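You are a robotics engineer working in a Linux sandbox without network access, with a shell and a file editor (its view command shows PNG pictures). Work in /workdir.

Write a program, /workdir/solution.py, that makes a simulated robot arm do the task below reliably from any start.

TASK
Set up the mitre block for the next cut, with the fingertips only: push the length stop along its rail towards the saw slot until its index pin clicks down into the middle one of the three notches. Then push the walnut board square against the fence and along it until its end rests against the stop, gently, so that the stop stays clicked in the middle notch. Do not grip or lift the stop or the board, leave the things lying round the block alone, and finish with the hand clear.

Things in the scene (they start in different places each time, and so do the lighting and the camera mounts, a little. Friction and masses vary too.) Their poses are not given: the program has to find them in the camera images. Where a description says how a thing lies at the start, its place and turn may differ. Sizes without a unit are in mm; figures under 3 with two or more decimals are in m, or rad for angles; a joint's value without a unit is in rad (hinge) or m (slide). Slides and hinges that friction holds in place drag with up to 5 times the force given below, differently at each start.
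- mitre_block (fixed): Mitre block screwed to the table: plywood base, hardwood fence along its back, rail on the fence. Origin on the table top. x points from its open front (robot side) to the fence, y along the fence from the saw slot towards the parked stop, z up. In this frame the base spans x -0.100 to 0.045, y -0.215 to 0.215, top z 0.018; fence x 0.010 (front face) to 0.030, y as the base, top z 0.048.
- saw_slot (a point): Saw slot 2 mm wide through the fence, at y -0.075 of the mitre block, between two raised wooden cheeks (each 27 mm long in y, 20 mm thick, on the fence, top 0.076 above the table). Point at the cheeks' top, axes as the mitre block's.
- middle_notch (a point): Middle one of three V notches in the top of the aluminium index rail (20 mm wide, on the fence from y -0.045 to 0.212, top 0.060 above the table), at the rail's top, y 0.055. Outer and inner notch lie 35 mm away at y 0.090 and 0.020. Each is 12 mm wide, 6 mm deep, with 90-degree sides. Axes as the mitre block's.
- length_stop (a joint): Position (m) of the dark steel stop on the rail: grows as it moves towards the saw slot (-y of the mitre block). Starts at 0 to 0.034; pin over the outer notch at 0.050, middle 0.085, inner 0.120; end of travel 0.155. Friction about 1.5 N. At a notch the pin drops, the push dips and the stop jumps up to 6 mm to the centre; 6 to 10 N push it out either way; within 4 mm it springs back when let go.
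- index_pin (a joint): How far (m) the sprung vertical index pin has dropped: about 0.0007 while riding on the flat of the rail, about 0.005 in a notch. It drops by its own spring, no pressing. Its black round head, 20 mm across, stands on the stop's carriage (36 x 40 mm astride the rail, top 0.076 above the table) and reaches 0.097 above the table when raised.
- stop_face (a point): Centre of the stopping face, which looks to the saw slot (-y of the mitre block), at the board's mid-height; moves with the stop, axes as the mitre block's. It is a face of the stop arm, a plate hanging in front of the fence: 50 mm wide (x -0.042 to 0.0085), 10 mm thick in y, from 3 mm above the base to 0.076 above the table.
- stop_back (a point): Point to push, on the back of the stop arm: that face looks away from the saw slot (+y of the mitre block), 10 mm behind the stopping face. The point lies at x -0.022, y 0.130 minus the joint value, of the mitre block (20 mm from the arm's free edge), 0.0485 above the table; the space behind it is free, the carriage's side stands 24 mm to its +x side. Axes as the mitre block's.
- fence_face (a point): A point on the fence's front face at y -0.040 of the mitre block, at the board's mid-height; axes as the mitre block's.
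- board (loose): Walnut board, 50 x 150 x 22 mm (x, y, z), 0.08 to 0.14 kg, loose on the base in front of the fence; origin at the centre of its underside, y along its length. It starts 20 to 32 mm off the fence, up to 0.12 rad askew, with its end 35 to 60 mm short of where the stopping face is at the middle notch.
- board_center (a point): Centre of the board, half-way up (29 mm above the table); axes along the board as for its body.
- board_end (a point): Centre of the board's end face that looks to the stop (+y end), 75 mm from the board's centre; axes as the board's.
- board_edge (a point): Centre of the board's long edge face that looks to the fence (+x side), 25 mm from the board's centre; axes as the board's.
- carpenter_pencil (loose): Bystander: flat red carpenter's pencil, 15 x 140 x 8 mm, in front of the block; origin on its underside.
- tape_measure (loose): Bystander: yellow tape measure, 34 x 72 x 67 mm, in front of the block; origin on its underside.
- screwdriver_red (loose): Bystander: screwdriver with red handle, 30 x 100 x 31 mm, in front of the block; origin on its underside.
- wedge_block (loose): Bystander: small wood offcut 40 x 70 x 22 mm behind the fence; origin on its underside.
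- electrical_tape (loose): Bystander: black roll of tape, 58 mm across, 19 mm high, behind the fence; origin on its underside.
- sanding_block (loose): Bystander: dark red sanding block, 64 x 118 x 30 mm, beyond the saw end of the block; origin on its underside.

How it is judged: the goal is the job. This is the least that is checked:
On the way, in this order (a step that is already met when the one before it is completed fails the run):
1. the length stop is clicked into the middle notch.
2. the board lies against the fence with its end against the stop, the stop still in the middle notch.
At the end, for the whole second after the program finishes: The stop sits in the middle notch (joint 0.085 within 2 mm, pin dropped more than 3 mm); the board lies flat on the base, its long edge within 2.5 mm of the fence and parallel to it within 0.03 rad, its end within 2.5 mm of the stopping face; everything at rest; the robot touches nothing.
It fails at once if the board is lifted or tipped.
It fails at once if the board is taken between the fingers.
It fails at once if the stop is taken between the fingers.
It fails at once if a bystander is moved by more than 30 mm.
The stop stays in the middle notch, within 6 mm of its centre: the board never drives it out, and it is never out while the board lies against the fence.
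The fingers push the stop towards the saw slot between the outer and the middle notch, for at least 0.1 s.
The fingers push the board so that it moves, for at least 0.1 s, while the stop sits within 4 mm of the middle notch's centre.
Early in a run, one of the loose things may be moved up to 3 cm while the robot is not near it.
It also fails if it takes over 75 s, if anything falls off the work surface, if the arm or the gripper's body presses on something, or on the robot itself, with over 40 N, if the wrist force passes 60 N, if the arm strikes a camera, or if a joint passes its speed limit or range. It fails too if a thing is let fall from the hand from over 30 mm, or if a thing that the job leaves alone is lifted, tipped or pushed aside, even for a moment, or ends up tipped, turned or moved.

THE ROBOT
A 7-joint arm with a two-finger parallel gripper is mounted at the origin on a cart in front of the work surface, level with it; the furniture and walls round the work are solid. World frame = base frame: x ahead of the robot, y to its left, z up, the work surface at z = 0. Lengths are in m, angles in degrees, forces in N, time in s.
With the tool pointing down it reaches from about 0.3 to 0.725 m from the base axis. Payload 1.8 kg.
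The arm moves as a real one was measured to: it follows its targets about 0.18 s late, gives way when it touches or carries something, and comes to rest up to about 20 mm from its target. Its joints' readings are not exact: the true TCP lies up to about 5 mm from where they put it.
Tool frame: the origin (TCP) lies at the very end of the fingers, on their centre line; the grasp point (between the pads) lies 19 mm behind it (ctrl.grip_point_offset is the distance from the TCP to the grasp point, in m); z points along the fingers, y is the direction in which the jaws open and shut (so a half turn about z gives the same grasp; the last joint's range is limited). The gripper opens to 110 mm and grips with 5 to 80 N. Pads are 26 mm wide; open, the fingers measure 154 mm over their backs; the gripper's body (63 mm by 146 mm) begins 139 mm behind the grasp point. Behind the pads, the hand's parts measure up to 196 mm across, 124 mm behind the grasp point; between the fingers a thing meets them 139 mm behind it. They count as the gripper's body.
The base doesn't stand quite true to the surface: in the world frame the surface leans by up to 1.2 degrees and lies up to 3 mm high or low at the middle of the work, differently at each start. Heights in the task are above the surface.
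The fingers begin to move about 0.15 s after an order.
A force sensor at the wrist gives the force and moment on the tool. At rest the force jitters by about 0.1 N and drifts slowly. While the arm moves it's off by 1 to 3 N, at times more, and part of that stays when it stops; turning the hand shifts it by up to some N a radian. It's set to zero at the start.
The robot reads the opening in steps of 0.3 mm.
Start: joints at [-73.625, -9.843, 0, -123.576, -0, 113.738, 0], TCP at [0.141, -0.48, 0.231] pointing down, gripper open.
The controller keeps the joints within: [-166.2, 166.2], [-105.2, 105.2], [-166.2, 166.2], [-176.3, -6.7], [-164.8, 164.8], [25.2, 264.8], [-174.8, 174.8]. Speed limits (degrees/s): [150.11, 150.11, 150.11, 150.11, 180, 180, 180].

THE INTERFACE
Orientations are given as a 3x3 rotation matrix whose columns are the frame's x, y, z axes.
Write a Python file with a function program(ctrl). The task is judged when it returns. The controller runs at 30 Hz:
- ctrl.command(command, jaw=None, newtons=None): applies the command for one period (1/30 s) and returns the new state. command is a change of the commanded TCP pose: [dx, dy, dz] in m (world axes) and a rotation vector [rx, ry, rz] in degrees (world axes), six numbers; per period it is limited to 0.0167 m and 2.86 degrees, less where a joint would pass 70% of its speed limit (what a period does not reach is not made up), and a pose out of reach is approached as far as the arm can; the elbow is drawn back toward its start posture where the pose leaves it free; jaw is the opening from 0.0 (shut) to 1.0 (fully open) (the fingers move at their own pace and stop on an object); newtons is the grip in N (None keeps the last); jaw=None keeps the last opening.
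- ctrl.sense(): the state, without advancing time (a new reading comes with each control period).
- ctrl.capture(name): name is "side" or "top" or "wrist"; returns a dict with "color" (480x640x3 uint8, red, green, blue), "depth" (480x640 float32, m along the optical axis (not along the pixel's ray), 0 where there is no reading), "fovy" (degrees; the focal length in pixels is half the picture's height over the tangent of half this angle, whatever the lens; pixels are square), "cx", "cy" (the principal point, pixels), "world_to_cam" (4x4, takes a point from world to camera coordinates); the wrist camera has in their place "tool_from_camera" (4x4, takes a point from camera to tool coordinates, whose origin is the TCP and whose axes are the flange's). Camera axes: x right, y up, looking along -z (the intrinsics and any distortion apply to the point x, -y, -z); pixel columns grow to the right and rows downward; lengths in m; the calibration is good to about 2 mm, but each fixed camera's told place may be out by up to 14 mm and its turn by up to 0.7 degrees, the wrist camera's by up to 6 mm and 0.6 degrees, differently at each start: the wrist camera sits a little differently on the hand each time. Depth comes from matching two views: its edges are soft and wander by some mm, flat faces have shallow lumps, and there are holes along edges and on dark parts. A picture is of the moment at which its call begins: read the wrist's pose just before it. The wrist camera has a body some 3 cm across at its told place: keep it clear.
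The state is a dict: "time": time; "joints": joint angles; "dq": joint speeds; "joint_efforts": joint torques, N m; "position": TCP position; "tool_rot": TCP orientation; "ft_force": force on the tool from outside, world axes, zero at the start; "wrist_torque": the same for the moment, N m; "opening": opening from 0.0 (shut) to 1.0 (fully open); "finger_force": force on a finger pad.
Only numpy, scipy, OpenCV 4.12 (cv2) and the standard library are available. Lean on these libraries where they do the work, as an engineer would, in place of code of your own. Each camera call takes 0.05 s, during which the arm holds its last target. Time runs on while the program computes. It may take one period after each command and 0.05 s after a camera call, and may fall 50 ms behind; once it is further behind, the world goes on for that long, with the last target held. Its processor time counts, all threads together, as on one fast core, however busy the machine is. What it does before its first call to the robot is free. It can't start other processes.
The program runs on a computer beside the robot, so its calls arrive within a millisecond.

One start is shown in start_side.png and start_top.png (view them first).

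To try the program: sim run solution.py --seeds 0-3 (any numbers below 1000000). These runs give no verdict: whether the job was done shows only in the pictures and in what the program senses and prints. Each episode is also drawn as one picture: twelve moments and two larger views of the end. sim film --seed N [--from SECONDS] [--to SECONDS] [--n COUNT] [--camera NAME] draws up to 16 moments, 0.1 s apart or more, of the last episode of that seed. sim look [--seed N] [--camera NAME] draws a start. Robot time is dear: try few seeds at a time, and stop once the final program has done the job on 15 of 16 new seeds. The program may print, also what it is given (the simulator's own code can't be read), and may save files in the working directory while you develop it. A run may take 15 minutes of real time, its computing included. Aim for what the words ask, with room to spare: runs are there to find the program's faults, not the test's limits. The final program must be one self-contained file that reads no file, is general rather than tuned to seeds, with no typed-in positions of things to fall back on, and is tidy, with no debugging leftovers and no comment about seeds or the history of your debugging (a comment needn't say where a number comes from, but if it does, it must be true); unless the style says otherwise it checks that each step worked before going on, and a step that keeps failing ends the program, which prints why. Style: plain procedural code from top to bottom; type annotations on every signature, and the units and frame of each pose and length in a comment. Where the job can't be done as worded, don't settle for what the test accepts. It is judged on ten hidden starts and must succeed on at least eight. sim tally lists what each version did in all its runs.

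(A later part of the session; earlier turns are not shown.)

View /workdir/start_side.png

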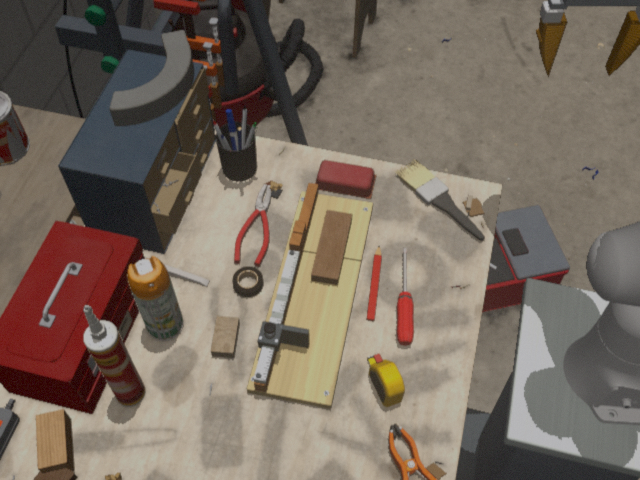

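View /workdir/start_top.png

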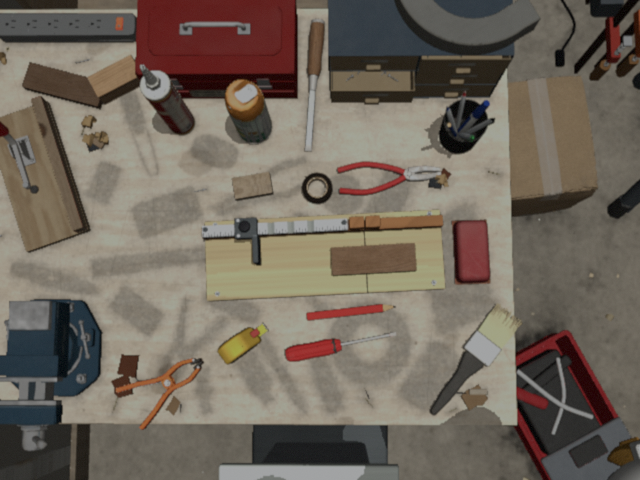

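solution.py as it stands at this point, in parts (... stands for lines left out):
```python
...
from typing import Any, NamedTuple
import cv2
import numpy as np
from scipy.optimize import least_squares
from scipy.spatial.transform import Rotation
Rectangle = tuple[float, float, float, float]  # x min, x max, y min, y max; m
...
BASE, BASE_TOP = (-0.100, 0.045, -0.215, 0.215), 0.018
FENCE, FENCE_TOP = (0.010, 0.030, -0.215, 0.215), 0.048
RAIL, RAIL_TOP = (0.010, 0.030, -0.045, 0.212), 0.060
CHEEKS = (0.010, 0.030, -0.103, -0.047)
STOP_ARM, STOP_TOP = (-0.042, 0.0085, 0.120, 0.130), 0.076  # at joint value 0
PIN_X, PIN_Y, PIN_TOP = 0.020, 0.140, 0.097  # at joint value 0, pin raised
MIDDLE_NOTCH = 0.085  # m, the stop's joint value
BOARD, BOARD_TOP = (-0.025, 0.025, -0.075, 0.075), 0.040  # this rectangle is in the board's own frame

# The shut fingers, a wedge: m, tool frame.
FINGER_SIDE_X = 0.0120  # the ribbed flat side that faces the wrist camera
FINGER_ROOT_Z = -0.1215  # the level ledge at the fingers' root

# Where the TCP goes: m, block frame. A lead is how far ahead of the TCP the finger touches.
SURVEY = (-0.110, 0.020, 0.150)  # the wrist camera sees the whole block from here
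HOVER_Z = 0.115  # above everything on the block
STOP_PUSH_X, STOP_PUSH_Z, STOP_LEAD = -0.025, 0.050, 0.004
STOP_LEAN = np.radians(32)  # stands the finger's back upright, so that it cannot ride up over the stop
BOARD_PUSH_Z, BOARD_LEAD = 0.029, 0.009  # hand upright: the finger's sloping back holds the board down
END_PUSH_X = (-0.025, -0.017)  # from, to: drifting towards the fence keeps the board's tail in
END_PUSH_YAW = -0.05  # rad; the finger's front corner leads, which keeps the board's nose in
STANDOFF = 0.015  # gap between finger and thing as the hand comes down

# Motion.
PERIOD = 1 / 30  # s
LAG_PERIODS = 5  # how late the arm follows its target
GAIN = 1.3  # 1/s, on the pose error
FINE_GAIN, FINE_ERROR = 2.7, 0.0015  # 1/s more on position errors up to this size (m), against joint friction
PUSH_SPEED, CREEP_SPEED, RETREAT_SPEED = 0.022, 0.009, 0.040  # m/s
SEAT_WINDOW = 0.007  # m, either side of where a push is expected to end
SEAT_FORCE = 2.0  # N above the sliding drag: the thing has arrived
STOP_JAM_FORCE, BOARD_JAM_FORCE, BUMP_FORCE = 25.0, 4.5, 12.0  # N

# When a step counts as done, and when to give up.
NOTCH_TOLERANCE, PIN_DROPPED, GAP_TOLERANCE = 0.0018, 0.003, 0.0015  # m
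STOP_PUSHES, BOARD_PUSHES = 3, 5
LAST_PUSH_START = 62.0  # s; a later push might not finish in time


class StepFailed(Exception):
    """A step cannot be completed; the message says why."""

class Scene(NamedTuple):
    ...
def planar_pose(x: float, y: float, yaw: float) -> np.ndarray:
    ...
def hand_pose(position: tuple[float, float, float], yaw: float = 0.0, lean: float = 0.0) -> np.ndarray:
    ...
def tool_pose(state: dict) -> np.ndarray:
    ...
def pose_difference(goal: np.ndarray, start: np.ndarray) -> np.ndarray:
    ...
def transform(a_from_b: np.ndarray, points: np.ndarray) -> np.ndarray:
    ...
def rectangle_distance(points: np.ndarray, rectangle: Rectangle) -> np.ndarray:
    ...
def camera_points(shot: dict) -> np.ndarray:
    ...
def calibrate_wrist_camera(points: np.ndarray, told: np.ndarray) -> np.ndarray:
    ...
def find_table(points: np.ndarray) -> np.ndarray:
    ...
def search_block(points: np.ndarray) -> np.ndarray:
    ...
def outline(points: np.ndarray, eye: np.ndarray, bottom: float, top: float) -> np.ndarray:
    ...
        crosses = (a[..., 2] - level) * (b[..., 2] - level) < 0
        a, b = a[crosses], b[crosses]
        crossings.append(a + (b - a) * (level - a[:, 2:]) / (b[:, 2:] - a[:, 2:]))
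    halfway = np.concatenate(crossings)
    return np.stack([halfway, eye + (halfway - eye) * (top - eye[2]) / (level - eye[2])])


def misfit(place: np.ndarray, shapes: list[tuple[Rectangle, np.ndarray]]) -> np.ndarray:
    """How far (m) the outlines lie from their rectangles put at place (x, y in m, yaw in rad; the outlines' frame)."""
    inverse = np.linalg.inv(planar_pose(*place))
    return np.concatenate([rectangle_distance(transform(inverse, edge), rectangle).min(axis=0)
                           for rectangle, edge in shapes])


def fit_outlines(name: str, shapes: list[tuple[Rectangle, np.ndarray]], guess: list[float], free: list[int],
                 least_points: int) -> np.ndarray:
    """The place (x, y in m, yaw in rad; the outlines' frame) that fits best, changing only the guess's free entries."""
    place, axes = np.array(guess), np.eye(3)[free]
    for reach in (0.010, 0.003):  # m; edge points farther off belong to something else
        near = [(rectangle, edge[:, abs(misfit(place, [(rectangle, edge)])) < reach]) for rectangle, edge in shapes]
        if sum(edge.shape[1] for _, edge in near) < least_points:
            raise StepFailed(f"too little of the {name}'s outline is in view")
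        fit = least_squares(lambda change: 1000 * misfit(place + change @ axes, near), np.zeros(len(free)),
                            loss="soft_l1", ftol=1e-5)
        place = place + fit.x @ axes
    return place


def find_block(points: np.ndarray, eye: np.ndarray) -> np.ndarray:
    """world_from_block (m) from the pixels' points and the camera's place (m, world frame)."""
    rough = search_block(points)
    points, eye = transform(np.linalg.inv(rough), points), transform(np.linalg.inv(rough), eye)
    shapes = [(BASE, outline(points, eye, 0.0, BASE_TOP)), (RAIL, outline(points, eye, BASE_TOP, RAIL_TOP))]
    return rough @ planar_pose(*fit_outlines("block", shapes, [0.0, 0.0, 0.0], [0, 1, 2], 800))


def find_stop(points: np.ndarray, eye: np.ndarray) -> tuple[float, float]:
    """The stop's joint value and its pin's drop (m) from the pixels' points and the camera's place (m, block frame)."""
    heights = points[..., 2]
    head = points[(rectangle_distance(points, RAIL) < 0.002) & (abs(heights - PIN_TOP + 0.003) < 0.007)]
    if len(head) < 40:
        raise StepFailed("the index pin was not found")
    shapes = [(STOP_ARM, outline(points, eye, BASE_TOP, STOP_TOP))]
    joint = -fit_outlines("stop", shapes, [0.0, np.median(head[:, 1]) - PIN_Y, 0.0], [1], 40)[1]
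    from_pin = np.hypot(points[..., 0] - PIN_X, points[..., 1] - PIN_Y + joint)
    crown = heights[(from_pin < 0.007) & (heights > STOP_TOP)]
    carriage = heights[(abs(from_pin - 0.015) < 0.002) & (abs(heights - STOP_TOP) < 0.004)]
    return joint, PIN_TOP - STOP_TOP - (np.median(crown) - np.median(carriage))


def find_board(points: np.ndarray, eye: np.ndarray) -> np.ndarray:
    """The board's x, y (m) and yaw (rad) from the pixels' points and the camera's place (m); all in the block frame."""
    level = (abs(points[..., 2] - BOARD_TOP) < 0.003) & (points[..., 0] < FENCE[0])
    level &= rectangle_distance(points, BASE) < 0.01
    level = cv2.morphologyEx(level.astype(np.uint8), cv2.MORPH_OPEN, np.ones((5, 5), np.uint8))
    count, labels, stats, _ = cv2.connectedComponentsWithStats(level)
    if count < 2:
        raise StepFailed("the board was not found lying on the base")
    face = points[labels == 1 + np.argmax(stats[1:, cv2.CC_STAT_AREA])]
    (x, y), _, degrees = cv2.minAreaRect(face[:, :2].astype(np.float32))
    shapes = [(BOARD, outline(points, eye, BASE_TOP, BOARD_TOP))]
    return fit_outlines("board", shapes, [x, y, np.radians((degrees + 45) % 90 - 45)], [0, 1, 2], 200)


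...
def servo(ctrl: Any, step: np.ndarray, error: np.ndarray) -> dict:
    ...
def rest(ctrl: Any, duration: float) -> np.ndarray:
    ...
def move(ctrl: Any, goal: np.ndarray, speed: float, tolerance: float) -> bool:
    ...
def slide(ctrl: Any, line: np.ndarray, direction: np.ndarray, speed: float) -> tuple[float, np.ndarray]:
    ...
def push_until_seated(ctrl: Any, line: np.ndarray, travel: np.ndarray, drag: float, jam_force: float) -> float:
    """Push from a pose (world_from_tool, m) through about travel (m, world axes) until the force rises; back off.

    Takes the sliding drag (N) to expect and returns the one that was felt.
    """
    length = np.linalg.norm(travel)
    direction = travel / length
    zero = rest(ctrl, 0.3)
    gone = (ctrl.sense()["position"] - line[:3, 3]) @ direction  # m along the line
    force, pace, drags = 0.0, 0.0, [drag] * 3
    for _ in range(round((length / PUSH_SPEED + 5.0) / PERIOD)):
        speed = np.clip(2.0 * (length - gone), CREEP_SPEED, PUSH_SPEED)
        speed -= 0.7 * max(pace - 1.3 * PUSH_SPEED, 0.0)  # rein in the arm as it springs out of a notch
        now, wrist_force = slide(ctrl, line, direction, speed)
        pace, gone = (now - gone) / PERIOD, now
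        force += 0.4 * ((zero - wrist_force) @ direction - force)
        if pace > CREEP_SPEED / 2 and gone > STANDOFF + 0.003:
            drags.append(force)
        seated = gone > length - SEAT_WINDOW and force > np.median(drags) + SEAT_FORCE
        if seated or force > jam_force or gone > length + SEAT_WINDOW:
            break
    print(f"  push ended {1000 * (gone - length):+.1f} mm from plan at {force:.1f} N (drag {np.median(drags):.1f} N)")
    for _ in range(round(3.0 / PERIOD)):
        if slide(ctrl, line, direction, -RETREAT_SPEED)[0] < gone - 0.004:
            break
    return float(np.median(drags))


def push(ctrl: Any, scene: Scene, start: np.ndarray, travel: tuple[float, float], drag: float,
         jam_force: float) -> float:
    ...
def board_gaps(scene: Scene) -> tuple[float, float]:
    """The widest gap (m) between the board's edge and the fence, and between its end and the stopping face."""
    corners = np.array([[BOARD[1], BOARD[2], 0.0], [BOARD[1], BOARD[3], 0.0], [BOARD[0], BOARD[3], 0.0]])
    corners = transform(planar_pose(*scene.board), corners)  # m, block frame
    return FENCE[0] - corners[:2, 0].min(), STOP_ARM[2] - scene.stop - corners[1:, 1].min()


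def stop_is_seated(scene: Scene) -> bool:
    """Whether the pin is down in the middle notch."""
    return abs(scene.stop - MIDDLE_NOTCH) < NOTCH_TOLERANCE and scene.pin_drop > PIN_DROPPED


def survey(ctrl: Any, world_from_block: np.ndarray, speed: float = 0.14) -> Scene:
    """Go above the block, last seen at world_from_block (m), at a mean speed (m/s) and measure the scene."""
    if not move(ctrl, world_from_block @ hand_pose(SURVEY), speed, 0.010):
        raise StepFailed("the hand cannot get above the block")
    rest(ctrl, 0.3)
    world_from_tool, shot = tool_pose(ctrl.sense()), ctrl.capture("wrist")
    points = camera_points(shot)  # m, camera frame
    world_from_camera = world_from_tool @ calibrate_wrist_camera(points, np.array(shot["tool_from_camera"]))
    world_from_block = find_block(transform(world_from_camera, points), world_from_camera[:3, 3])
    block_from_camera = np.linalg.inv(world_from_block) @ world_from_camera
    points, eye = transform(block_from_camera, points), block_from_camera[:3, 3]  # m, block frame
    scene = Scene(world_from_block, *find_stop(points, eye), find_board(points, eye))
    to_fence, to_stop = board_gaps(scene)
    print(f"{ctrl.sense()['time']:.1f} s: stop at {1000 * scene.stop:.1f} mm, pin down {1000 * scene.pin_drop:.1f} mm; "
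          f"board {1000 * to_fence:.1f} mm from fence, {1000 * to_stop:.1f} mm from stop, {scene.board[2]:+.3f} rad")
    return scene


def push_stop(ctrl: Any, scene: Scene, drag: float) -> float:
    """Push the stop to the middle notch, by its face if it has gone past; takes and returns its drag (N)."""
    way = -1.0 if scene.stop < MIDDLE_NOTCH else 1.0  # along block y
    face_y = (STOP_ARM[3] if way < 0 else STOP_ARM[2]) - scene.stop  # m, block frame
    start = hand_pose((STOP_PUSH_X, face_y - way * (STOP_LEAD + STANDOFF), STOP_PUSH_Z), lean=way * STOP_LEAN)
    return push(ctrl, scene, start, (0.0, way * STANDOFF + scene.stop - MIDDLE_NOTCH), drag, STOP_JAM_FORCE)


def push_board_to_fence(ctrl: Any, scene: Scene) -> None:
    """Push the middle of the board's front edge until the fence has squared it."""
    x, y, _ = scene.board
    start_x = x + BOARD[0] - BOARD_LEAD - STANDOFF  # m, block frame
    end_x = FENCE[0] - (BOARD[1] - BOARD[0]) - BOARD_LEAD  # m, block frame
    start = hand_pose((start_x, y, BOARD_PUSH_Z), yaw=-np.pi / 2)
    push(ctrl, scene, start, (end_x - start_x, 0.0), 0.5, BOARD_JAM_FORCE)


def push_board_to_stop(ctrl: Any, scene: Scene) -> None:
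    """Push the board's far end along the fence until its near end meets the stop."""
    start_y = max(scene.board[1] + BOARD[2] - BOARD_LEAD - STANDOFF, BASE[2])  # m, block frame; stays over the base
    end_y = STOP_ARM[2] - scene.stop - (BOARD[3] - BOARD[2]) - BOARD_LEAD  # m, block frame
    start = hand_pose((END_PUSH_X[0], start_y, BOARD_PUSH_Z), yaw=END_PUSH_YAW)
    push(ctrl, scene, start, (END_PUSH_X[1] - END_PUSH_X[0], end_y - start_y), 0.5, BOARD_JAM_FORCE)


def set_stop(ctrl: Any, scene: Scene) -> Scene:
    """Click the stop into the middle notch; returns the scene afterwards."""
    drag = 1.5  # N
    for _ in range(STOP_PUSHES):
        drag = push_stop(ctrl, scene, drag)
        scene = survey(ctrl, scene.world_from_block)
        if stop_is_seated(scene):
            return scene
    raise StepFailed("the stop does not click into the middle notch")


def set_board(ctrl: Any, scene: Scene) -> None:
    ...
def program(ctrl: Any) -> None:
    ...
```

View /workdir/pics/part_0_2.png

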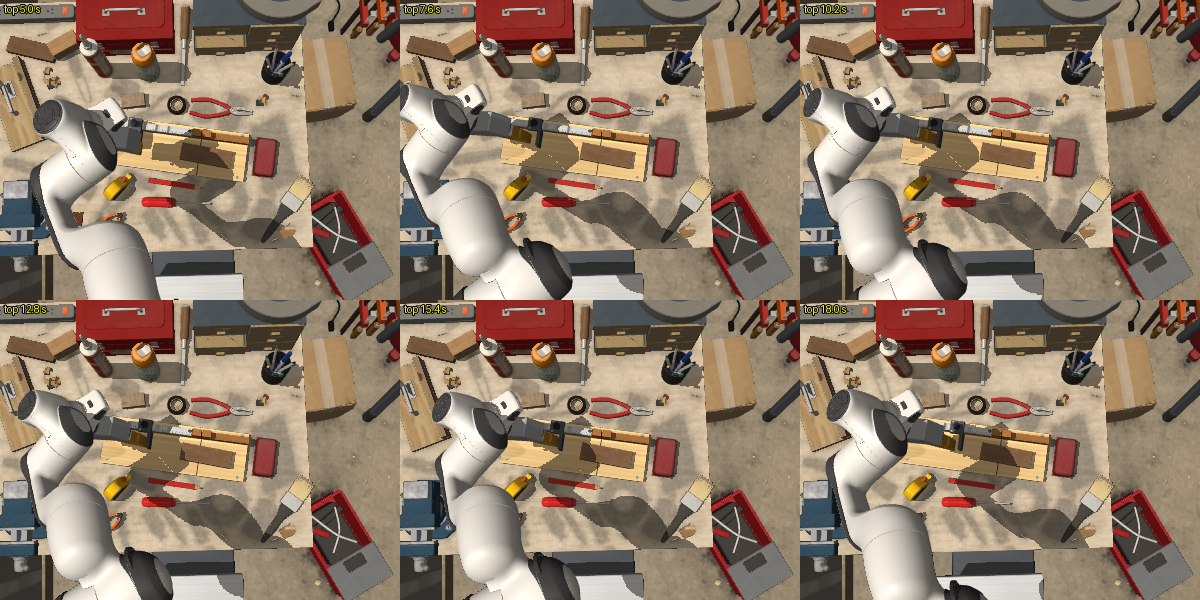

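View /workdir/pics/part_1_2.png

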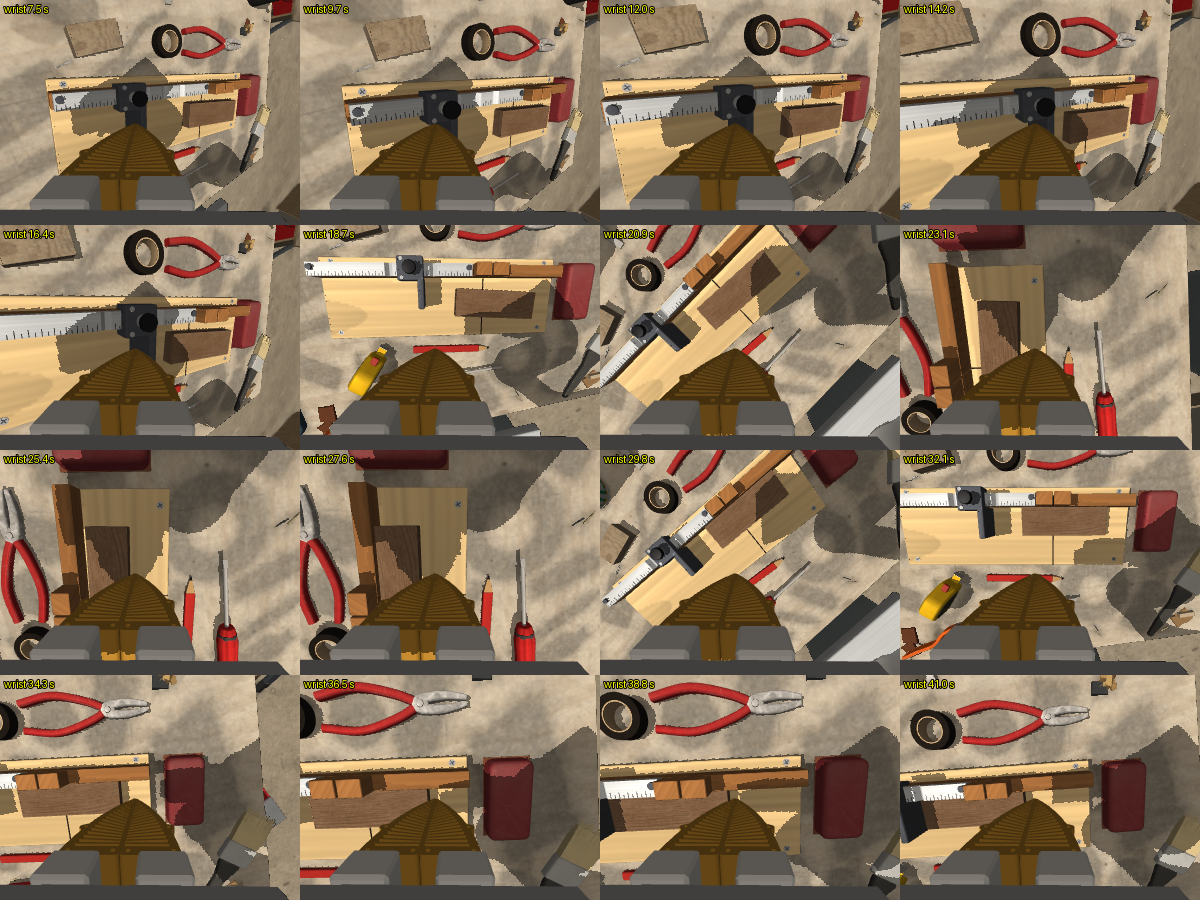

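```bash
cd /workdir; python3 - <<'E'
s=open('solution.py').read()
def r(a,b):
    global s
    assert s.count(a)==1,a
    s=s.replace(a,b)
r("SEAT_WINDOW = 0.007","SEAT_WINDOW = 0.010")
r("= 0.0018, 0.003, 0.0015","= 0.002, 0.003, 0.0015")
r("STOP_PUSHES, BOARD_PUSHES = 3, 5","LOOKS, STOP_PUSHES, BOARD_PUSHES = 3, 3, 5")
r("""            break
    return float(np.median(drags))""","""            break
    rest(ctrl, 0.2)
    return float(np.median(drags))""")
r('''"""The widest gap (m) between the board's edge and the fence, and between its end and the stopping face."""''','''"""The widest gap (m) between the board's edge and the fence, and between its end and the seated stop."""''')
r("STOP_ARM[2] - scene.stop - corners[1:, 1].min()","STOP_ARM[2] - MIDDLE_NOTCH - corners[1:, 1].min()")
r("end_y = STOP_ARM[2] - scene.stop -","end_y = STOP_ARM[2] - MIDDLE_NOTCH -")
a=s.index("def survey(");b=s.index("def push_stop(")
s=s[:a]+'''def look(ctrl: Any) -> Scene:
    """Measure the scene in one picture from the wrist camera."""
    world_from_tool, shot = tool_pose(ctrl.sense()), ctrl.capture("wrist")
    points = camera_points(shot)  # m, camera frame
    world_from_camera = world_from_tool @ calibrate_wrist_camera(points, np.array(shot["tool_from_camera"]))  # m
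    world_from_block = find_block(transform(world_from_camera, points), world_from_camera[:3, 3])  # m
    block_from_camera = np.linalg.inv(world_from_block) @ world_from_camera  # m
    points, eye = transform(block_from_camera, points), block_from_camera[:3, 3]  # m, block frame
    return Scene(world_from_block, *find_stop(points, eye), find_board(points, eye))


def survey(ctrl: Any, world_from_block: np.ndarray, speed: float = 0.14) -> Scene:
    """Go above the block, last seen at world_from_block (m), at a mean speed (m/s) and measure the scene."""
    for _ in range(LOOKS):
        if not move(ctrl, world_from_block @ hand_pose(SURVEY), speed, 0.010):
            print("  the hand did not get above the block")
            continue
        rest(ctrl, 0.3)
        try:
            scene = look(ctrl)
        except StepFailed as reason:
            print(f"  {reason}")
            continue
        to_fence, to_stop = board_gaps(scene)
        print(f"{ctrl.sense()['time']:.1f} s: stop at {1000 * scene.stop:.1f} mm, pin down {1000 * scene.pin_drop:.1f} mm;"
              f" board {1000 * to_fence:.1f} mm from the fence, {1000 * to_stop:.1f} mm short, {scene.board[2]:+.3f} rad")
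        return scene
    raise StepFailed("block, stop and board cannot be measured from above")


'''+s[b:]
open('solution.py','w').write(s)
E
for v in 0.120 0.066; do cat solution.py > dev/rec_$v.py; cat >> dev/rec_$v.py <<E

_ps=push_stop; _n=[0]
def push_stop(ctrl,scene,drag):
    global MIDDLE_NOTCH, SEAT_WINDOW
    if _n[0]==0:
        MIDDLE_NOTCH=$v
        if $v<0.08: SEAT_WINDOW=0.002
    _n[0]+=1
    d=_ps(ctrl,scene,drag); MIDDLE_NOTCH=0.085; SEAT_WINDOW=0.010
    return d
E
cat dev/wrap.txt >> dev/rec_$v.py; done; sim run dev/rec_0.120.py --seeds 4; sim run dev/rec_0.066.py --seeds 5
```

```text
seed 4: ran (61.61 s, 1.54 s of it while the program computed)
  peaks (forces smoothed over 0.04 s; joint_speed as a share of its limit): {'wrist_N': 13.01, 'joint_speed': 0.35}
  printed:
    3.7 s: stop at 12.4 mm, pin down 0.1 mm; board 27.4 mm from the fence, 52.3 mm short, +0.018 rad
      push ended +1.3 mm from plan at 7.0 N (drag 5.0 N)
    21.6 s: stop at 120.6 mm, pin down 4.5 mm; board 27.4 mm from the fence, 52.6 mm short, +0.018 rad
      push ended +2.7 mm from plan at 7.8 N (drag 5.7 N)
    36.0 s: stop at 84.7 mm, pin down 4.3 mm; board 27.8 mm from the fence, 52.4 mm short, +0.021 rad
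      push ended -1.7 mm from plan at 2.5 N (drag 0.3 N)
    47.8 s: stop at 84.9 mm, pin down 4.4 mm; board 0.4 mm from the fence, 52.3 mm short, +0.002 rad
      push ended +0.4 mm from plan at 2.8 N (drag 0.5 N)
    60.2 s: stop at 85.0 mm, pin down 4.3 mm; board 0.6 mm from the fence, 0.5 mm short, -0.002 rad
    Done: the stop is in the middle notch and the board lies against fence and stop.
    /workdir/data/r_215253084.pkl
seed 4 drawn, picture: /workdir/pics/film_6_4.png
1 run
seed 5: ran (68.65 s, 1.9 s of it while the program computed)
  peaks (forces smoothed over 0.04 s; joint_speed as a share of its limit): {'wrist_N': 11.68, 'joint_speed': 0.34}
  printed:
    3.9 s: stop at 9.5 mm, pin down 0.3 mm; board 26.9 mm from the fence, 45.7 mm short, -0.065 rad
      push ended +3.4 mm from plan at 4.5 N (drag 4.0 N)
    18.2 s: stop at 75.1 mm, pin down 0.4 mm; board 26.9 mm from the fence, 45.4 mm short, -0.058 rad
      push ended -1.8 mm from plan at 5.5 N (drag 3.5 N)
    30.6 s: stop at 87.2 mm, pin down 4.6 mm; board 26.6 mm from the fence, 49.7 mm short, -0.056 rad
      push ended +0.4 mm from plan at 5.5 N (drag 3.5 N)
    42.8 s: stop at 83.5 mm, pin down 4.5 mm; board 26.9 mm from the fence, 45.9 mm short, -0.060 rad
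      push ended +1.6 mm from plan at 2.7 N (drag 0.7 N)
    54.5 s: stop at 83.7 mm, pin down 4.7 mm; board -0.2 mm from the fence, 43.9 mm short, -0.003 rad
      push ended +5.2 mm from plan at 2.7 N (drag 0.7 N)
    67.3 s: stop at 84.2 mm, pin down 4.6 mm; board 0.1 mm from the fence, -2.5 mm short, +0.006 rad
    Done: the stop is in the middle notch and the board lies against fence and stop.
    /workdir/data/r_215319573.pkl
seed 5 drawn, picture: /workdir/pics/film_7_5.png
1 run
```

```bash
cd /workdir; cat > dev/ov.py <<'E'
import pickle,sys
sys.path.insert(0,'/workdir');from solution import *
np.set_printoptions(precision=4,suppress=True,linewidth=150)
o=pickle.load(open(sys.argv[1],'rb'));ims=[]
for i,(n,s,c) in enumerate(o['shots']):
    if n!='wrist':continue
    P=camera_points(c);H=calibrate_wrist_camera(P,c['tool_from_camera']);C=tool_pose(s)@H;W=transform(C,P)
    B=find_block(W,C[:3,3]);R=search_block(W);Q=transform(np.linalg.inv(B),W);eye=transform(np.linalg.inv(B),C[:3,3])
    q=find_stop(Q,eye);b=find_board(Q,eye);print(i,B[:3,3],R[:3,3],eye,np.round(q,4),b,[round(float(np.median(Q[(rectangle_distance(Q,r)<-.004)&(abs(Q[...,2]-z)<.005),2])),4) for r,z in((BASE,.018),(RAIL,.06))])
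    if str(i) not in sys.argv[2:]: continue
    im=cv2.resize(c['color'][...,::-1],None,fx=3,fy=3,interpolation=cv2.INTER_CUBIC);f=240/np.tan(np.radians(c['fovy'])/2)
    def pr(X):
        X=transform(np.linalg.inv(C)@B,X);return np.c_[c['cx']+f*X[:,0]/-X[:,2],c['cy']-f*X[:,1]/-X[:,2]]*3+1
    for r,z,M in[(BASE,BASE_TOP,np.eye(4)),(RAIL,RAIL_TOP,np.eye(4)),(CHEEKS,.076,np.eye(4)),(STOP_ARM,.076,planar_pose(0,-q[0],0)),(BOARD,.04,planar_pose(*b))]:
        uv=pr(transform(M,np.array([[r[0],r[2],z],[r[1],r[2],z],[r[1],r[3],z],[r[0],r[3],z]])))
        cv2.polylines(im,[(uv*16).astype('i4')],True,(0,255,0),1,cv2.LINE_AA,4)
    for (lo,hi),col in(((0,.018),(0,0,255)),((.018,.06),(255,0,0))):
        for u in pr(outline(Q,eye,lo,hi)[0]): cv2.circle(im,(int(u[0]),int(u[1])),1,col,-1)
    ims.append(im[50:800])
if ims: cv2.imwrite('pics/a.png',np.vstack(ims))
E
python3 dev/ov.py data/r_215319573.pkl 3 6
```

View /workdir/pics/a.png

```text
1 [ 0.5822 -0.0047  0.0009] [ 0.584  -0.004   0.0009] [-0.0304  0.008   0.3593] [0.0095 0.0003] [-0.037  -0.0839 -0.0647] [0.018, 0.0597]
2 [ 0.5827 -0.0046  0.0011] [ 0.584  -0.004   0.0011] [-0.0464  0.0003  0.3699] [0.0751 0.0004] [-0.0374 -0.0838 -0.0584] [0.0181, 0.0598]
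3 [ 0.5832 -0.0004  0.0012] [0.588  0.004  0.0013] [-0.0463 -0.0038  0.3701] [0.0872 0.0046] [-0.0373 -0.0881 -0.0559] [0.0181, 0.0598]
4 [ 0.5828 -0.0041  0.001 ] [ 0.588  -0.      0.0011] [-0.0426  0.005   0.3703] [0.0835 0.0045] [-0.0374 -0.0843 -0.0604] [0.018, 0.0597]
5 [ 0.5827 -0.0041  0.0011] [ 0.584  -0.004   0.0011] [-0.0401  0.0039  0.3712] [0.0837 0.0047] [-0.0145 -0.0838 -0.0029] [0.018, 0.0598]
6 [ 0.5827 -0.0037  0.001 ] [ 0.584 -0.004  0.001] [-0.0471  0.0006  0.3719] [0.0842 0.0046] [-0.0147 -0.0373  0.006 ] [0.018, 0.0598]
```

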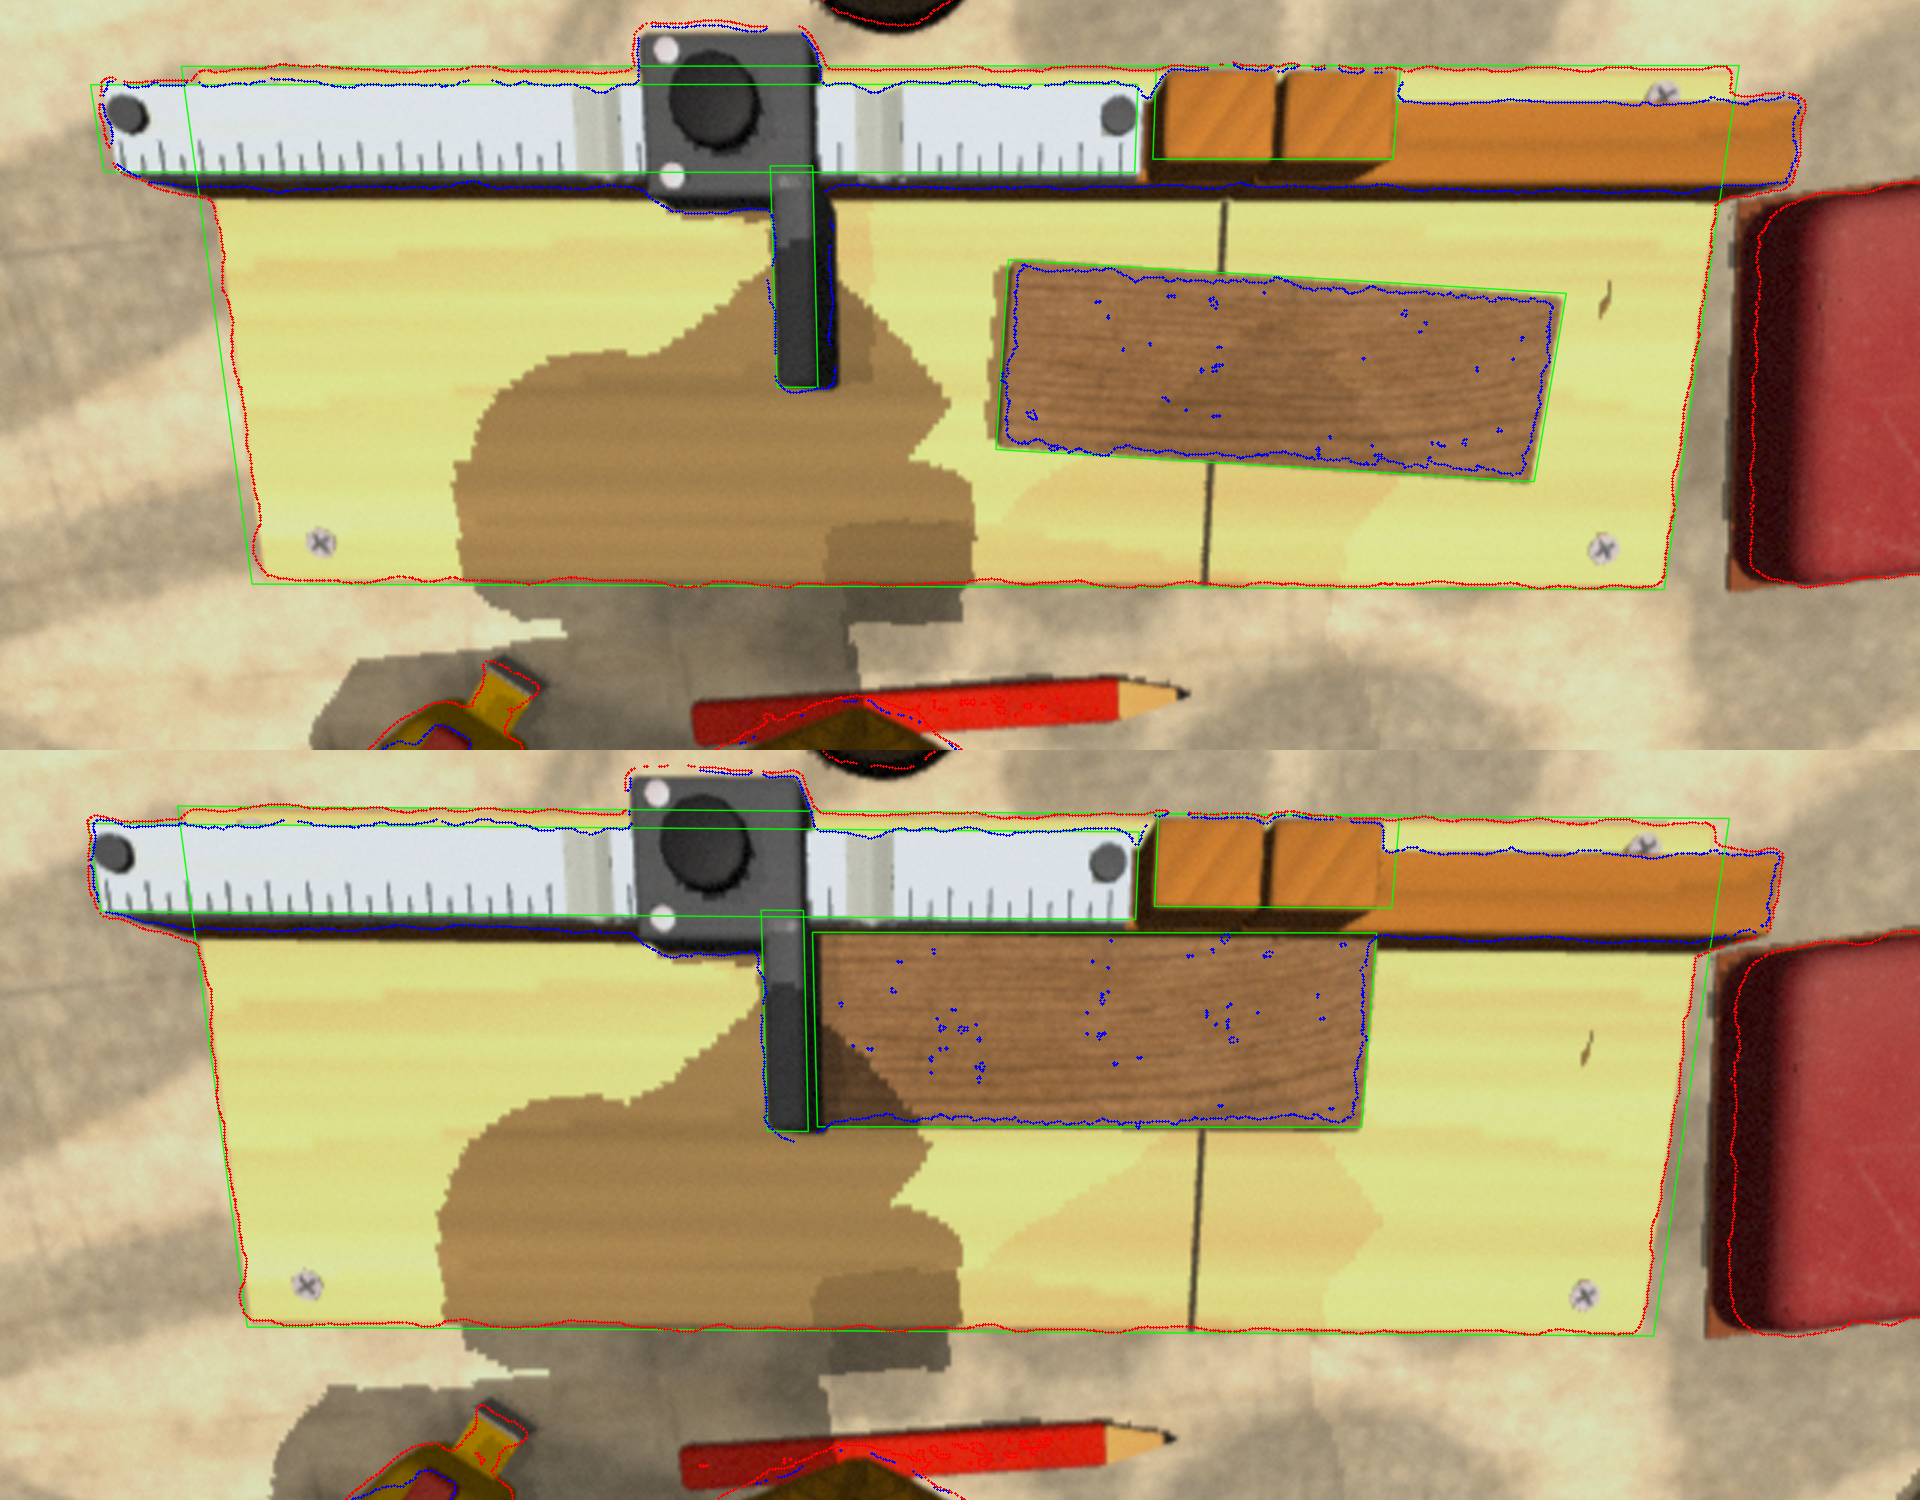

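```bash
cd /workdir; cat > dev/sc.py <<'E'
import pickle,sys,glob
sys.path.insert(0,'/workdir');from solution import *
np.set_printoptions(precision=4,suppress=True,linewidth=170)
for fn in sorted(glob.glob('data/r_*'))[1:]:
  o=pickle.load(open(fn,'rb'));print(fn,o['shots'][1][2]['fovy'])
  for n,s,c in o['shots'][1:4]:
    P=camera_points(c);H=calibrate_wrist_camera(P,c['tool_from_camera']);C=tool_pose(s)@H;W=transform(C,P)
    B=find_block(W,C[:3,3]);Q=transform(np.linalg.inv(B),W);eye=transform(np.linalg.inv(B),C[:3,3])
    e=outline(Q,eye,0,.018);d=rectangle_distance(e,BASE);e=np.where((d[0]<d[1])[:,None],e[0],e[1]);e=e[abs(d.min(0))<.008]
    m=(e[:,0]>-.09)&(e[:,0]<0);ln=np.median(e[m&(e[:,1]>0),1])-np.median(e[m&(e[:,1]<0),1])
    m=(e[:,1]<-.12)&(e[:,1]>-.2);wd=np.median(e[m&(e[:,0]>0),0])-np.median(e[m&(e[:,0]<0),0])
    hs=[np.median(Q[(rectangle_distance(Q,r)<-.004)&(abs(Q[...,2]-z)<.004),2]) for r,z in((BASE,.018),(BASE,.04),(RAIL,.06),(CHEEKS,.076))]
    x,y,z=transform(H,P).reshape(-1,3).T; m=(abs(x-.012)<.002)&(abs(z+.04)<.015)&(abs(y)<.04)
    print('  len %.4f wid %.4f'%(ln/.43,wd/.145),np.array(hs)*1e3,'tablez %.4f'%B[2,3],(H-c['tool_from_camera'])[:3,3],'fw',np.diff(np.percentile(y[m],[5,95])))
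E
python3 dev/sc.py
```

```text
data/r_214923463.pkl 63.38922735232138
  len 0.9974 wid 0.9945 [18.2003 40.1491 60.2226 76.0037] tablez -0.0020 [0.0026 0.0052 0.0031] fw [0.0424]
  len 0.9971 wid 0.9935 [18.198  40.1021 60.2178 76.0878] tablez -0.0020 [0.0026 0.0046 0.0031] fw [0.0427]
  len 0.9974 wid 1.0004 [18.2077 40.1283 60.2019 76.1241] tablez -0.0020 [0.0027 0.0048 0.0031] fw [0.0426]
data/r_215125752.pkl 63.38922735232138
  len 0.9943 wid 0.9916 [18.1517 40.0699 60.0683 76.0156] tablez -0.0033 [-0.0002  0.0007  0.0049] fw [0.0431]
  len 0.9947 wid 0.9939 [18.1473 40.0748 60.1286 76.0448] tablez -0.0031 [-0.0001  0.001   0.005 ] fw [0.0431]
  len 0.9952 wid 0.9912 [18.1531 40.1259 60.0759 76.0766] tablez -0.0032 [-0.0001  0.0009  0.005 ] fw [0.0431]
data/r_215126250.pkl 63.38922735232138
  len 0.9952 wid 0.9943 [18.1757 40.0762 60.0356 75.9694] tablez 0.0001 [ 0.0043 -0.0003  0.0012] fw [0.0424]
  len 0.9939 wid 0.9953 [18.1617 40.059  60.0777 76.0234] tablez 0.0003 [ 0.0043 -0.0001  0.0013] fw [0.0431]
  len 0.9946 wid 0.9915 [18.1477 40.0644 60.0879 75.9775] tablez 0.0002 [ 0.0042 -0.0005  0.0013] fw [0.0431]
data/r_215253084.pkl 63.38922735232138
  len 1.0023 wid 0.9999 [18.2621 40.3062 60.3895 76.4584] tablez -0.0003 [-0.001   0.0005 -0.0028] fw [0.0421]
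  len 1.0012 wid 1.0020 [18.3184 40.364  60.4852 76.4438] tablez -0.0004 [-0.0008  0.0007 -0.0028] fw [0.043]
  len 1.0016 wid 1.0050 [18.2822 40.3353 60.4177 76.425 ] tablez -0.0005 [-0.0009  0.0007 -0.0027] fw [0.0421]
data/r_215319573.pkl 63.38922735232138
  len 0.9888 wid 0.9823 [18.041  39.8418 59.7484 75.5143] tablez 0.0009 [-0.0049 -0.0011  0.0005] fw [0.0422]
  len 0.9871 wid 0.9833 [18.0494 39.86   59.7814 75.6473] tablez 0.0011 [-0.005  -0.0013  0.0006] fw [0.0418]
  len 0.9874 wid 0.9849 [18.0615 39.8402 59.8011 75.6116] tablez 0.0012 [-0.0049 -0.0013  0.0005] fw [0.0412]
```

```bash
cd /workdir; python3 - <<'E'
s=open('solution.py').read()
def r(a,b):
    global s
    assert s.count(a)==1,a
    s=s.replace(a,b)
a=s.index("def misfit(");b=s.index("def find_stop(")
s=s[:a]+'''def misfit(place: np.ndarray, shapes: list[tuple[Rectangle, np.ndarray]]) -> np.ndarray:
    """How far (m) the outlines lie from their rectangles at a place: x, y (m, the outlines' frame), yaw (rad), scale."""
    inverse = np.linalg.inv(planar_pose(*place[:3]))
    return np.concatenate([rectangle_distance(transform(inverse, edge) / place[3], rectangle).min(axis=0)
                           for rectangle, edge in shapes])


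def fit_outlines(name: str, shapes: list[tuple[Rectangle, np.ndarray]], guess: list[float], free: list[int],
                 least_points: int) -> np.ndarray:
    """The place (as for misfit) that fits best, changing only the free entries of the guess."""
    place, axes = np.array(guess), np.eye(4)[free]
    for reach in (0.012, 0.006, 0.003):  # m; edge points farther off belong to something else
        near = [(rectangle, edge[:, abs(misfit(place, [(rectangle, edge)])) < reach]) for rectangle, edge in shapes]
        if sum(edge.shape[1] for _, edge in near) < least_points:
            raise StepFailed(f"too little of the {name}'s outline is in view")
        fit = least_squares(lambda change: 1000 * misfit(place + change @ axes, near), np.zeros(len(free)),
                            loss="soft_l1", ftol=1e-5)
        place = place + fit.x @ axes
    return place


def find_block(points: np.ndarray, eye: np.ndarray) -> tuple[np.ndarray, float]:
    """world_from_block (m) and the block's seen size over its true size, from points and eye (m, world frame)."""
    rough = search_block(points)  # world_from_block, m
    points, eye = transform(np.linalg.inv(rough), points), transform(np.linalg.inv(rough), eye)
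    fence = outline(points, eye, BASE_TOP, FENCE_TOP)
    shapes = [(BASE, outline(points, eye, 0.0, BASE_TOP)), (RAIL, outline(points, eye, BASE_TOP, RAIL_TOP)),
              (FENCE, fence[:, fence[0, :, 1] < CHEEKS[2] - 0.015])]
    x, y, yaw, scale = fit_outlines("block", shapes, [0.0, 0.0, 0.0, 1.0], [0, 1, 2, 3], 800)
    if abs(scale - 1.0) > 0.04:
        raise StepFailed("what was taken for the mitre block has the wrong size")
    return rough @ planar_pose(x, y, yaw), scale


'''+s[b:]
r("- PIN_Y, 0.0], [1], 40)","- PIN_Y, 0.0, 1.0], [1], 40)")
r("% 90 - 45)], [0, 1, 2], 200)","% 90 - 45), 1.0], [0, 1, 2], 200)[:3]")
a=s.index("def look(");b=s.index("def survey(")
s=s[:a]+'''def look(ctrl: Any) -> Scene:
    """Measure the scene in one picture from the wrist camera; the block's known size corrects the depth's scale."""
    world_from_tool, shot = tool_pose(ctrl.sense()), ctrl.capture("wrist")
    points, told = camera_points(shot), np.array(shot["tool_from_camera"])  # points: m, camera frame
    world_from_camera = world_from_tool @ told  # m
    world_from_block, scale = find_block(transform(world_from_camera, points), world_from_camera[:3, 3])
    block_from_camera = np.linalg.inv(world_from_block) @ world_from_camera  # m
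    block_from_camera[:3, 3] /= scale
    points /= scale
    world_from_block = world_from_tool @ calibrate_wrist_camera(points, told) @ np.linalg.inv(block_from_camera)
    points, eye = transform(block_from_camera, points), block_from_camera[:3, 3]  # m, block frame
    return Scene(world_from_block, *find_stop(points, eye), find_board(points, eye))


'''+s[b:]
open('solution.py','w').write(s)
E
cat > dev/re.py.txt <<'E'
E
cat > dev/replay.py <<'E'
import pickle,sys,glob,time
sys.path.insert(0,'/workdir');import solution as S;from solution import *
np.set_printoptions(precision=1,suppress=True,linewidth=170)
class C:
    def __init__(q,s,c):q.s=s;q.c=c
    def sense(q):return q.s
    def capture(q,n):return q.c
fo=S.fit_outlines
def hid(name,shapes,*a):
    if name=='block': shapes=[(BASE,shapes[0][1][:,shapes[0][1][0,:,1]>-.195])]+shapes[1:]
    return fo(name,shapes,*a)
for fn in sys.argv[1:] or sorted(glob.glob('data/r_*'))[1:]:
  o=pickle.load(open(fn,'rb'));print(fn)
  for n,s,c in o['shots'][1:]:
    S.fit_outlines=fo;t=time.time();sc=look(C(s,c));t=time.time()-t
    S.fit_outlines=hid;s2=look(C(s,c))
    print('  ',sc.world_from_block[:3,3]*1e3,'stop %.1f pin %.1f'%(sc.stop*1e3,sc.pin_drop*1e3),np.array(board_gaps(sc))*1e3,'%.3f t%.2f'%(sc.board[2],t),'| hidden end: %.1f'%(s2.stop*1e3),np.array(board_gaps(s2))*1e3)
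E
rm dev/re.py.txt; python3 dev/replay.py
```

```text
data/r_214923463.pkl
   [537.6  -8.5  -2.5] stop 10.8 pin 0.1 [28.1 39.8] 0.012 t0.36 | hidden end: 10.8 [28.1 39.8]
   [538.1  -7.5  -2.7] stop 85.0 pin 4.5 [27.8 39.5] 0.010 t0.33 | hidden end: 84.8 [27.8 39.2]
   [538.2  -7.9  -2.7] stop 84.6 pin 4.5 [ 0.5 44. ] 0.008 t0.31 | hidden end: 84.6 [ 0.6 44. ]
   [537.8  -8.3  -2.8] stop 85.2 pin 4.6 [1.8 0.6] -0.008 t0.34 | hidden end: 85.1 [1.8 0.3]
data/r_215125752.pkl
   [528.8 -30.4  -4.6] stop 3.0 pin 0.2 [31.  49.7] 0.054 t0.32 | hidden end: 3.0 [31.  49.6]
   [529.5 -29.7  -4.1] stop 85.2 pin 4.6 [31.1 50. ] 0.054 t0.38 | hidden end: 85.1 [31.  49.8]
   [529.3 -29.8  -4.3] stop 85.2 pin 4.5 [ 0.9 48.4] 0.006 t0.34 | hidden end: 85.0 [ 0.9 48.1]
   [529.1 -30.2  -4.3] stop 85.3 pin 4.5 [0.2 0.2] 0.003 t0.34 | hidden end: 85.2 [ 0.2 -0. ]
data/r_215126250.pkl
   [555.5  22.4  -1.1] stop 20.1 pin -0.1 [27.1 56.9] -0.050 t0.34 | hidden end: 20.1 [27.1 56.9]
   [556.   22.5  -1.3] stop 84.9 pin 4.3 [27.4 57.4] -0.055 t0.32 | hidden end: 84.7 [27.3 57.2]
   [555.9  22.9  -1.3] stop 85.0 pin 4.4 [ 0.1 54.8] -0.002 t0.36 | hidden end: 85.1 [ 0.1 54.9]
   [555.7  22.8  -1.1] stop 85.3 pin 4.3 [0.5 0.5] 0.008 t0.32 | hidden end: 85.2 [0.5 0.3]
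data/r_215253084.pkl
   [575.7  18.2   0.3] stop 12.7 pin 0.1 [27.4 52.1] 0.018 t0.37 | hidden end: 12.7 [27.4 52.1]
   [576.2  18.4   0.2] stop 120.6 pin 4.5 [27.4 52.4] 0.018 t0.32 | hidden end: 120.4 [27.3 52. ]
   [576.   18.3   0.2] stop 84.8 pin 4.4 [27.7 52.1] 0.021 t0.32 | hidden end: 84.6 [27.7 51.8]
   [575.8  18.6   0. ] stop 85.0 pin 4.5 [ 0.3 52.1] 0.002 t0.32 | hidden end: 84.9 [ 0.3 51.9]
   [575.9  18.9   0.2] stop 85.1 pin 4.3 [0.5 0.2] -0.002 t0.32 | hidden end: 84.9 [ 0.4 -0.1]
data/r_215319573.pkl
   [583.5  -2.7  -2.2] stop 10.3 pin 0.1 [27.3 49.2] -0.065 t0.31 | hidden end: 10.5 [27.3 49.6]
   [584.   -2.   -2.1] stop 77.0 pin 0.2 [26.8 49.1] -0.057 t0.31 | hidden end: 76.8 [26.8 48.8]
   [584.1  -2.3  -2.1] stop 84.9 pin 4.4 [26.6 49.2] -0.055 t0.32 | hidden end: 84.9 [26.7 49.1]
   [584.   -2.9  -2.2] stop 84.7 pin 4.3 [27.1 48.8] -0.060 t0.31 | hidden end: 84.8 [27.1 49.1]
   [583.8  -2.8  -1.9] stop 84.9 pin 4.5 [ 0.  46.7] -0.002 t0.32 | hidden end: 85.0 [ 0.1 46.8]
   [583.8  -2.7  -1.9] stop 85.1 pin 4.5 [0.3 0.2] 0.006 t0.33 | hidden end: 85.2 [0.3 0.2]
```

```bash
cd /workdir; python3 - <<'E'
s=open('solution.py').read()
def r(a,b):
    global s
    assert s.count(a)==1,a
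    s=s.replace(a,b)
r("SURVEY = (-0.110, 0.020, 0.150)  # the wrist camera sees the whole block from here",
  "SURVEY_X, SURVEY_Y = -0.098, 0.020  # the wrist camera sees the whole block from here\nSURVEY_HEIGHTS = (0.155, 0.190, 0.225)  # a look that fails is repeated from higher up")
r("LOOKS, STOP_PUSHES, BOARD_PUSHES = 3, 3, 5","STOP_PUSHES, BOARD_PUSHES = 3, 5")
r("for _ in range(LOOKS):","for height in SURVEY_HEIGHTS:")
r("hand_pose(SURVEY)","hand_pose((SURVEY_X, SURVEY_Y, height))")
r("BOARD_LEAD = 0.029, 0.009","BOARD_LEAD = 0.030, 0.008")
r("""    return joint, PIN_TOP""","""    if min(len(crown), len(carriage)) < 20:
        raise StepFailed("the pin's height cannot be measured")
    return joint, PIN_TOP""")
r('''        print(f"{ctrl.sense()['time']:.1f} s: stop at {1000 * scene.stop:.1f} mm, pin down {1000 * scene.pin_drop:.1f} mm;"
              f" board {1000 * to_fence:.1f} mm from the fence, {1000 * to_stop:.1f} mm short, {scene.board[2]:+.3f} rad")
''','''        print(f"Stop at {1000 * scene.stop:.1f} mm, pin down {1000 * scene.pin_drop:.1f} mm; board "
              f"{1000 * to_fence:.1f} mm off the fence, {1000 * to_stop:.1f} mm short, {scene.board[2]:+.3f} rad askew")
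''')
r('''    """How far (m) the outlines lie from their rectangles at a place: x, y (m, the outlines' frame), yaw (rad), scale."""''',
'''    """How far (m) outlines lie from their rectangles at a place: x, y (m, the outlines' frame), yaw (rad), scale."""''')
r("STOP_JAM_FORCE, BOARD_JAM_FORCE, BUMP_FORCE = 25.0, 4.5, 12.0  # N","STOP_DRAG, BOARD_DRAG = 1.5, 0.5  # N, expected until a push has felt better\nSTOP_JAM_FORCE, BOARD_JAM_FORCE = 25.0, 4.5  # N: a push ends here wherever it is\nBUMP_FORCE = 12.0  # N upwards: the hand has come down on something")
r("expected until a push has felt better","what to expect until a push has measured it")
r("0.0), 0.5, BOARD_JAM_FORCE","0.0), BOARD_DRAG, BOARD_JAM_FORCE")
r("start_y), 0.5, BOARD_JAM_FORCE","start_y), BOARD_DRAG, BOARD_JAM_FORCE")
r("drag = 1.5  # N","drag = STOP_DRAG  # N")
open('solution.py','w').write(s)
E
awk 'length>120{print FNR": "length}' solution.py; sim run solution.py --seeds 100-103
```

```text
seed 100: ran (45.26 s, 1.38 s of it while the program computed)
  peaks (forces smoothed over 0.04 s; joint_speed as a share of its limit): {'wrist_N': 13.87, 'joint_speed': 0.35}
  printed:
    Stop at 30.8 mm, pin down 0.1 mm; board 28.1 mm off the fence, 53.4 mm short, +0.061 rad askew
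      push ended +0.0 mm from plan at 8.5 N (drag 6.5 N)
    Stop at 85.6 mm, pin down 4.0 mm; board 28.1 mm off the fence, 53.8 mm short, +0.062 rad askew
      push ended -0.8 mm from plan at 2.5 N (drag 0.5 N)
    Stop at 85.6 mm, pin down 4.1 mm; board 0.4 mm off the fence, 52.2 mm short, -0.003 rad askew
      push ended +2.4 mm from plan at 2.8 N (drag 0.8 N)
    Stop at 84.9 mm, pin down 4.6 mm; board 0.1 mm off the fence, 0.4 mm short, -0.000 rad askew
    Done: the stop is in the middle notch and the board lies against fence and stop.
seed 101: ran (47.35 s, 1.53 s of it while the program computed)
  peaks (forces smoothed over 0.04 s; joint_speed as a share of its limit): {'wrist_N': 15.07, 'joint_speed': 0.34}
  printed:
    Stop at 7.4 mm, pin down 0.2 mm; board 34.9 mm off the fence, 59.1 mm short, +0.053 rad askew
      push ended +0.2 mm from plan at 9.1 N (drag 7.0 N)
    Stop at 85.7 mm, pin down 4.0 mm; board 34.8 mm off the fence, 59.8 mm short, +0.051 rad askew
      push ended -2.5 mm from plan at 3.0 N (drag 0.9 N)
    Stop at 85.9 mm, pin down 4.1 mm; board 0.5 mm off the fence, 58.3 mm short, +0.009 rad askew
      push ended +0.6 mm from plan at 3.1 N (drag 1.0 N)
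    Stop at 85.1 mm, pin down 4.5 mm; board 0.2 mm off the fence, 0.6 mm short, -0.000 rad askew
    Done: the stop is in the middle notch and the board lies against fence and stop.
seed 102: ran (45.21 s, 1.32 s of it while the program computed)
  peaks (forces smoothed over 0.04 s; joint_speed as a share of its limit): {'wrist_N': 11.82, 'joint_speed': 0.35}
  printed:
    Stop at 22.7 mm, pin down 0.1 mm; board 37.2 mm off the fence, 53.4 mm short, -0.073 rad askew
      push ended -1.0 mm from plan at 6.1 N (drag 3.9 N)
    Stop at 85.3 mm, pin down 4.6 mm; board 36.8 mm off the fence, 53.2 mm short, -0.076 rad askew
      push ended -1.6 mm from plan at 2.7 N (drag 0.7 N)
    Stop at 85.7 mm, pin down 4.3 mm; board 0.1 mm off the fence, 49.7 mm short, +0.000 rad askew
      push ended +1.9 mm from plan at 2.7 N (drag 0.6 N)
    Stop at 85.5 mm, pin down 4.6 mm; board 0.6 mm off the fence, 0.7 mm short, +0.003 rad askew
    Done: the stop is in the middle notch and the board lies against fence and stop.
seed 103: ran (46.06 s, 1.71 s of it while the program computed)
  peaks (forces smoothed over 0.04 s; joint_speed as a share of its limit): {'wrist_N': 12.33, 'joint_speed': 0.35}
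  printed:
    Stop at 21.7 mm, pin down 0.1 mm; board 25.5 mm off the fence, 55.9 mm short, +0.055 rad askew
      push ended +0.0 mm from plan at 6.5 N (drag 4.4 N)
    Stop at 85.1 mm, pin down 4.5 mm; board 25.6 mm off the fence, 56.2 mm short, +0.058 rad askew
      push ended -1.6 mm from plan at 2.5 N (drag 0.4 N)
    Stop at 85.0 mm, pin down 4.6 mm; board 0.2 mm off the fence, 55.2 mm short, +0.000 rad askew
      push ended +1.5 mm from plan at 2.6 N (drag 0.6 N)
    Stop at 85.1 mm, pin down 4.4 mm; board 0.3 mm off the fence, 0.7 mm short, -0.000 rad askew
    Done: the stop is in the middle notch and the board lies against fence and stop.
seed 100 drawn, picture: /workdir/pics/film_11_100.png
seed 101 drawn, picture: /workdir/pics/film_11_101.png
seed 102 drawn, picture: /workdir/pics/film_11_102.png
seed 103 drawn, picture: /workdir/pics/film_11_103.png
4 run
```

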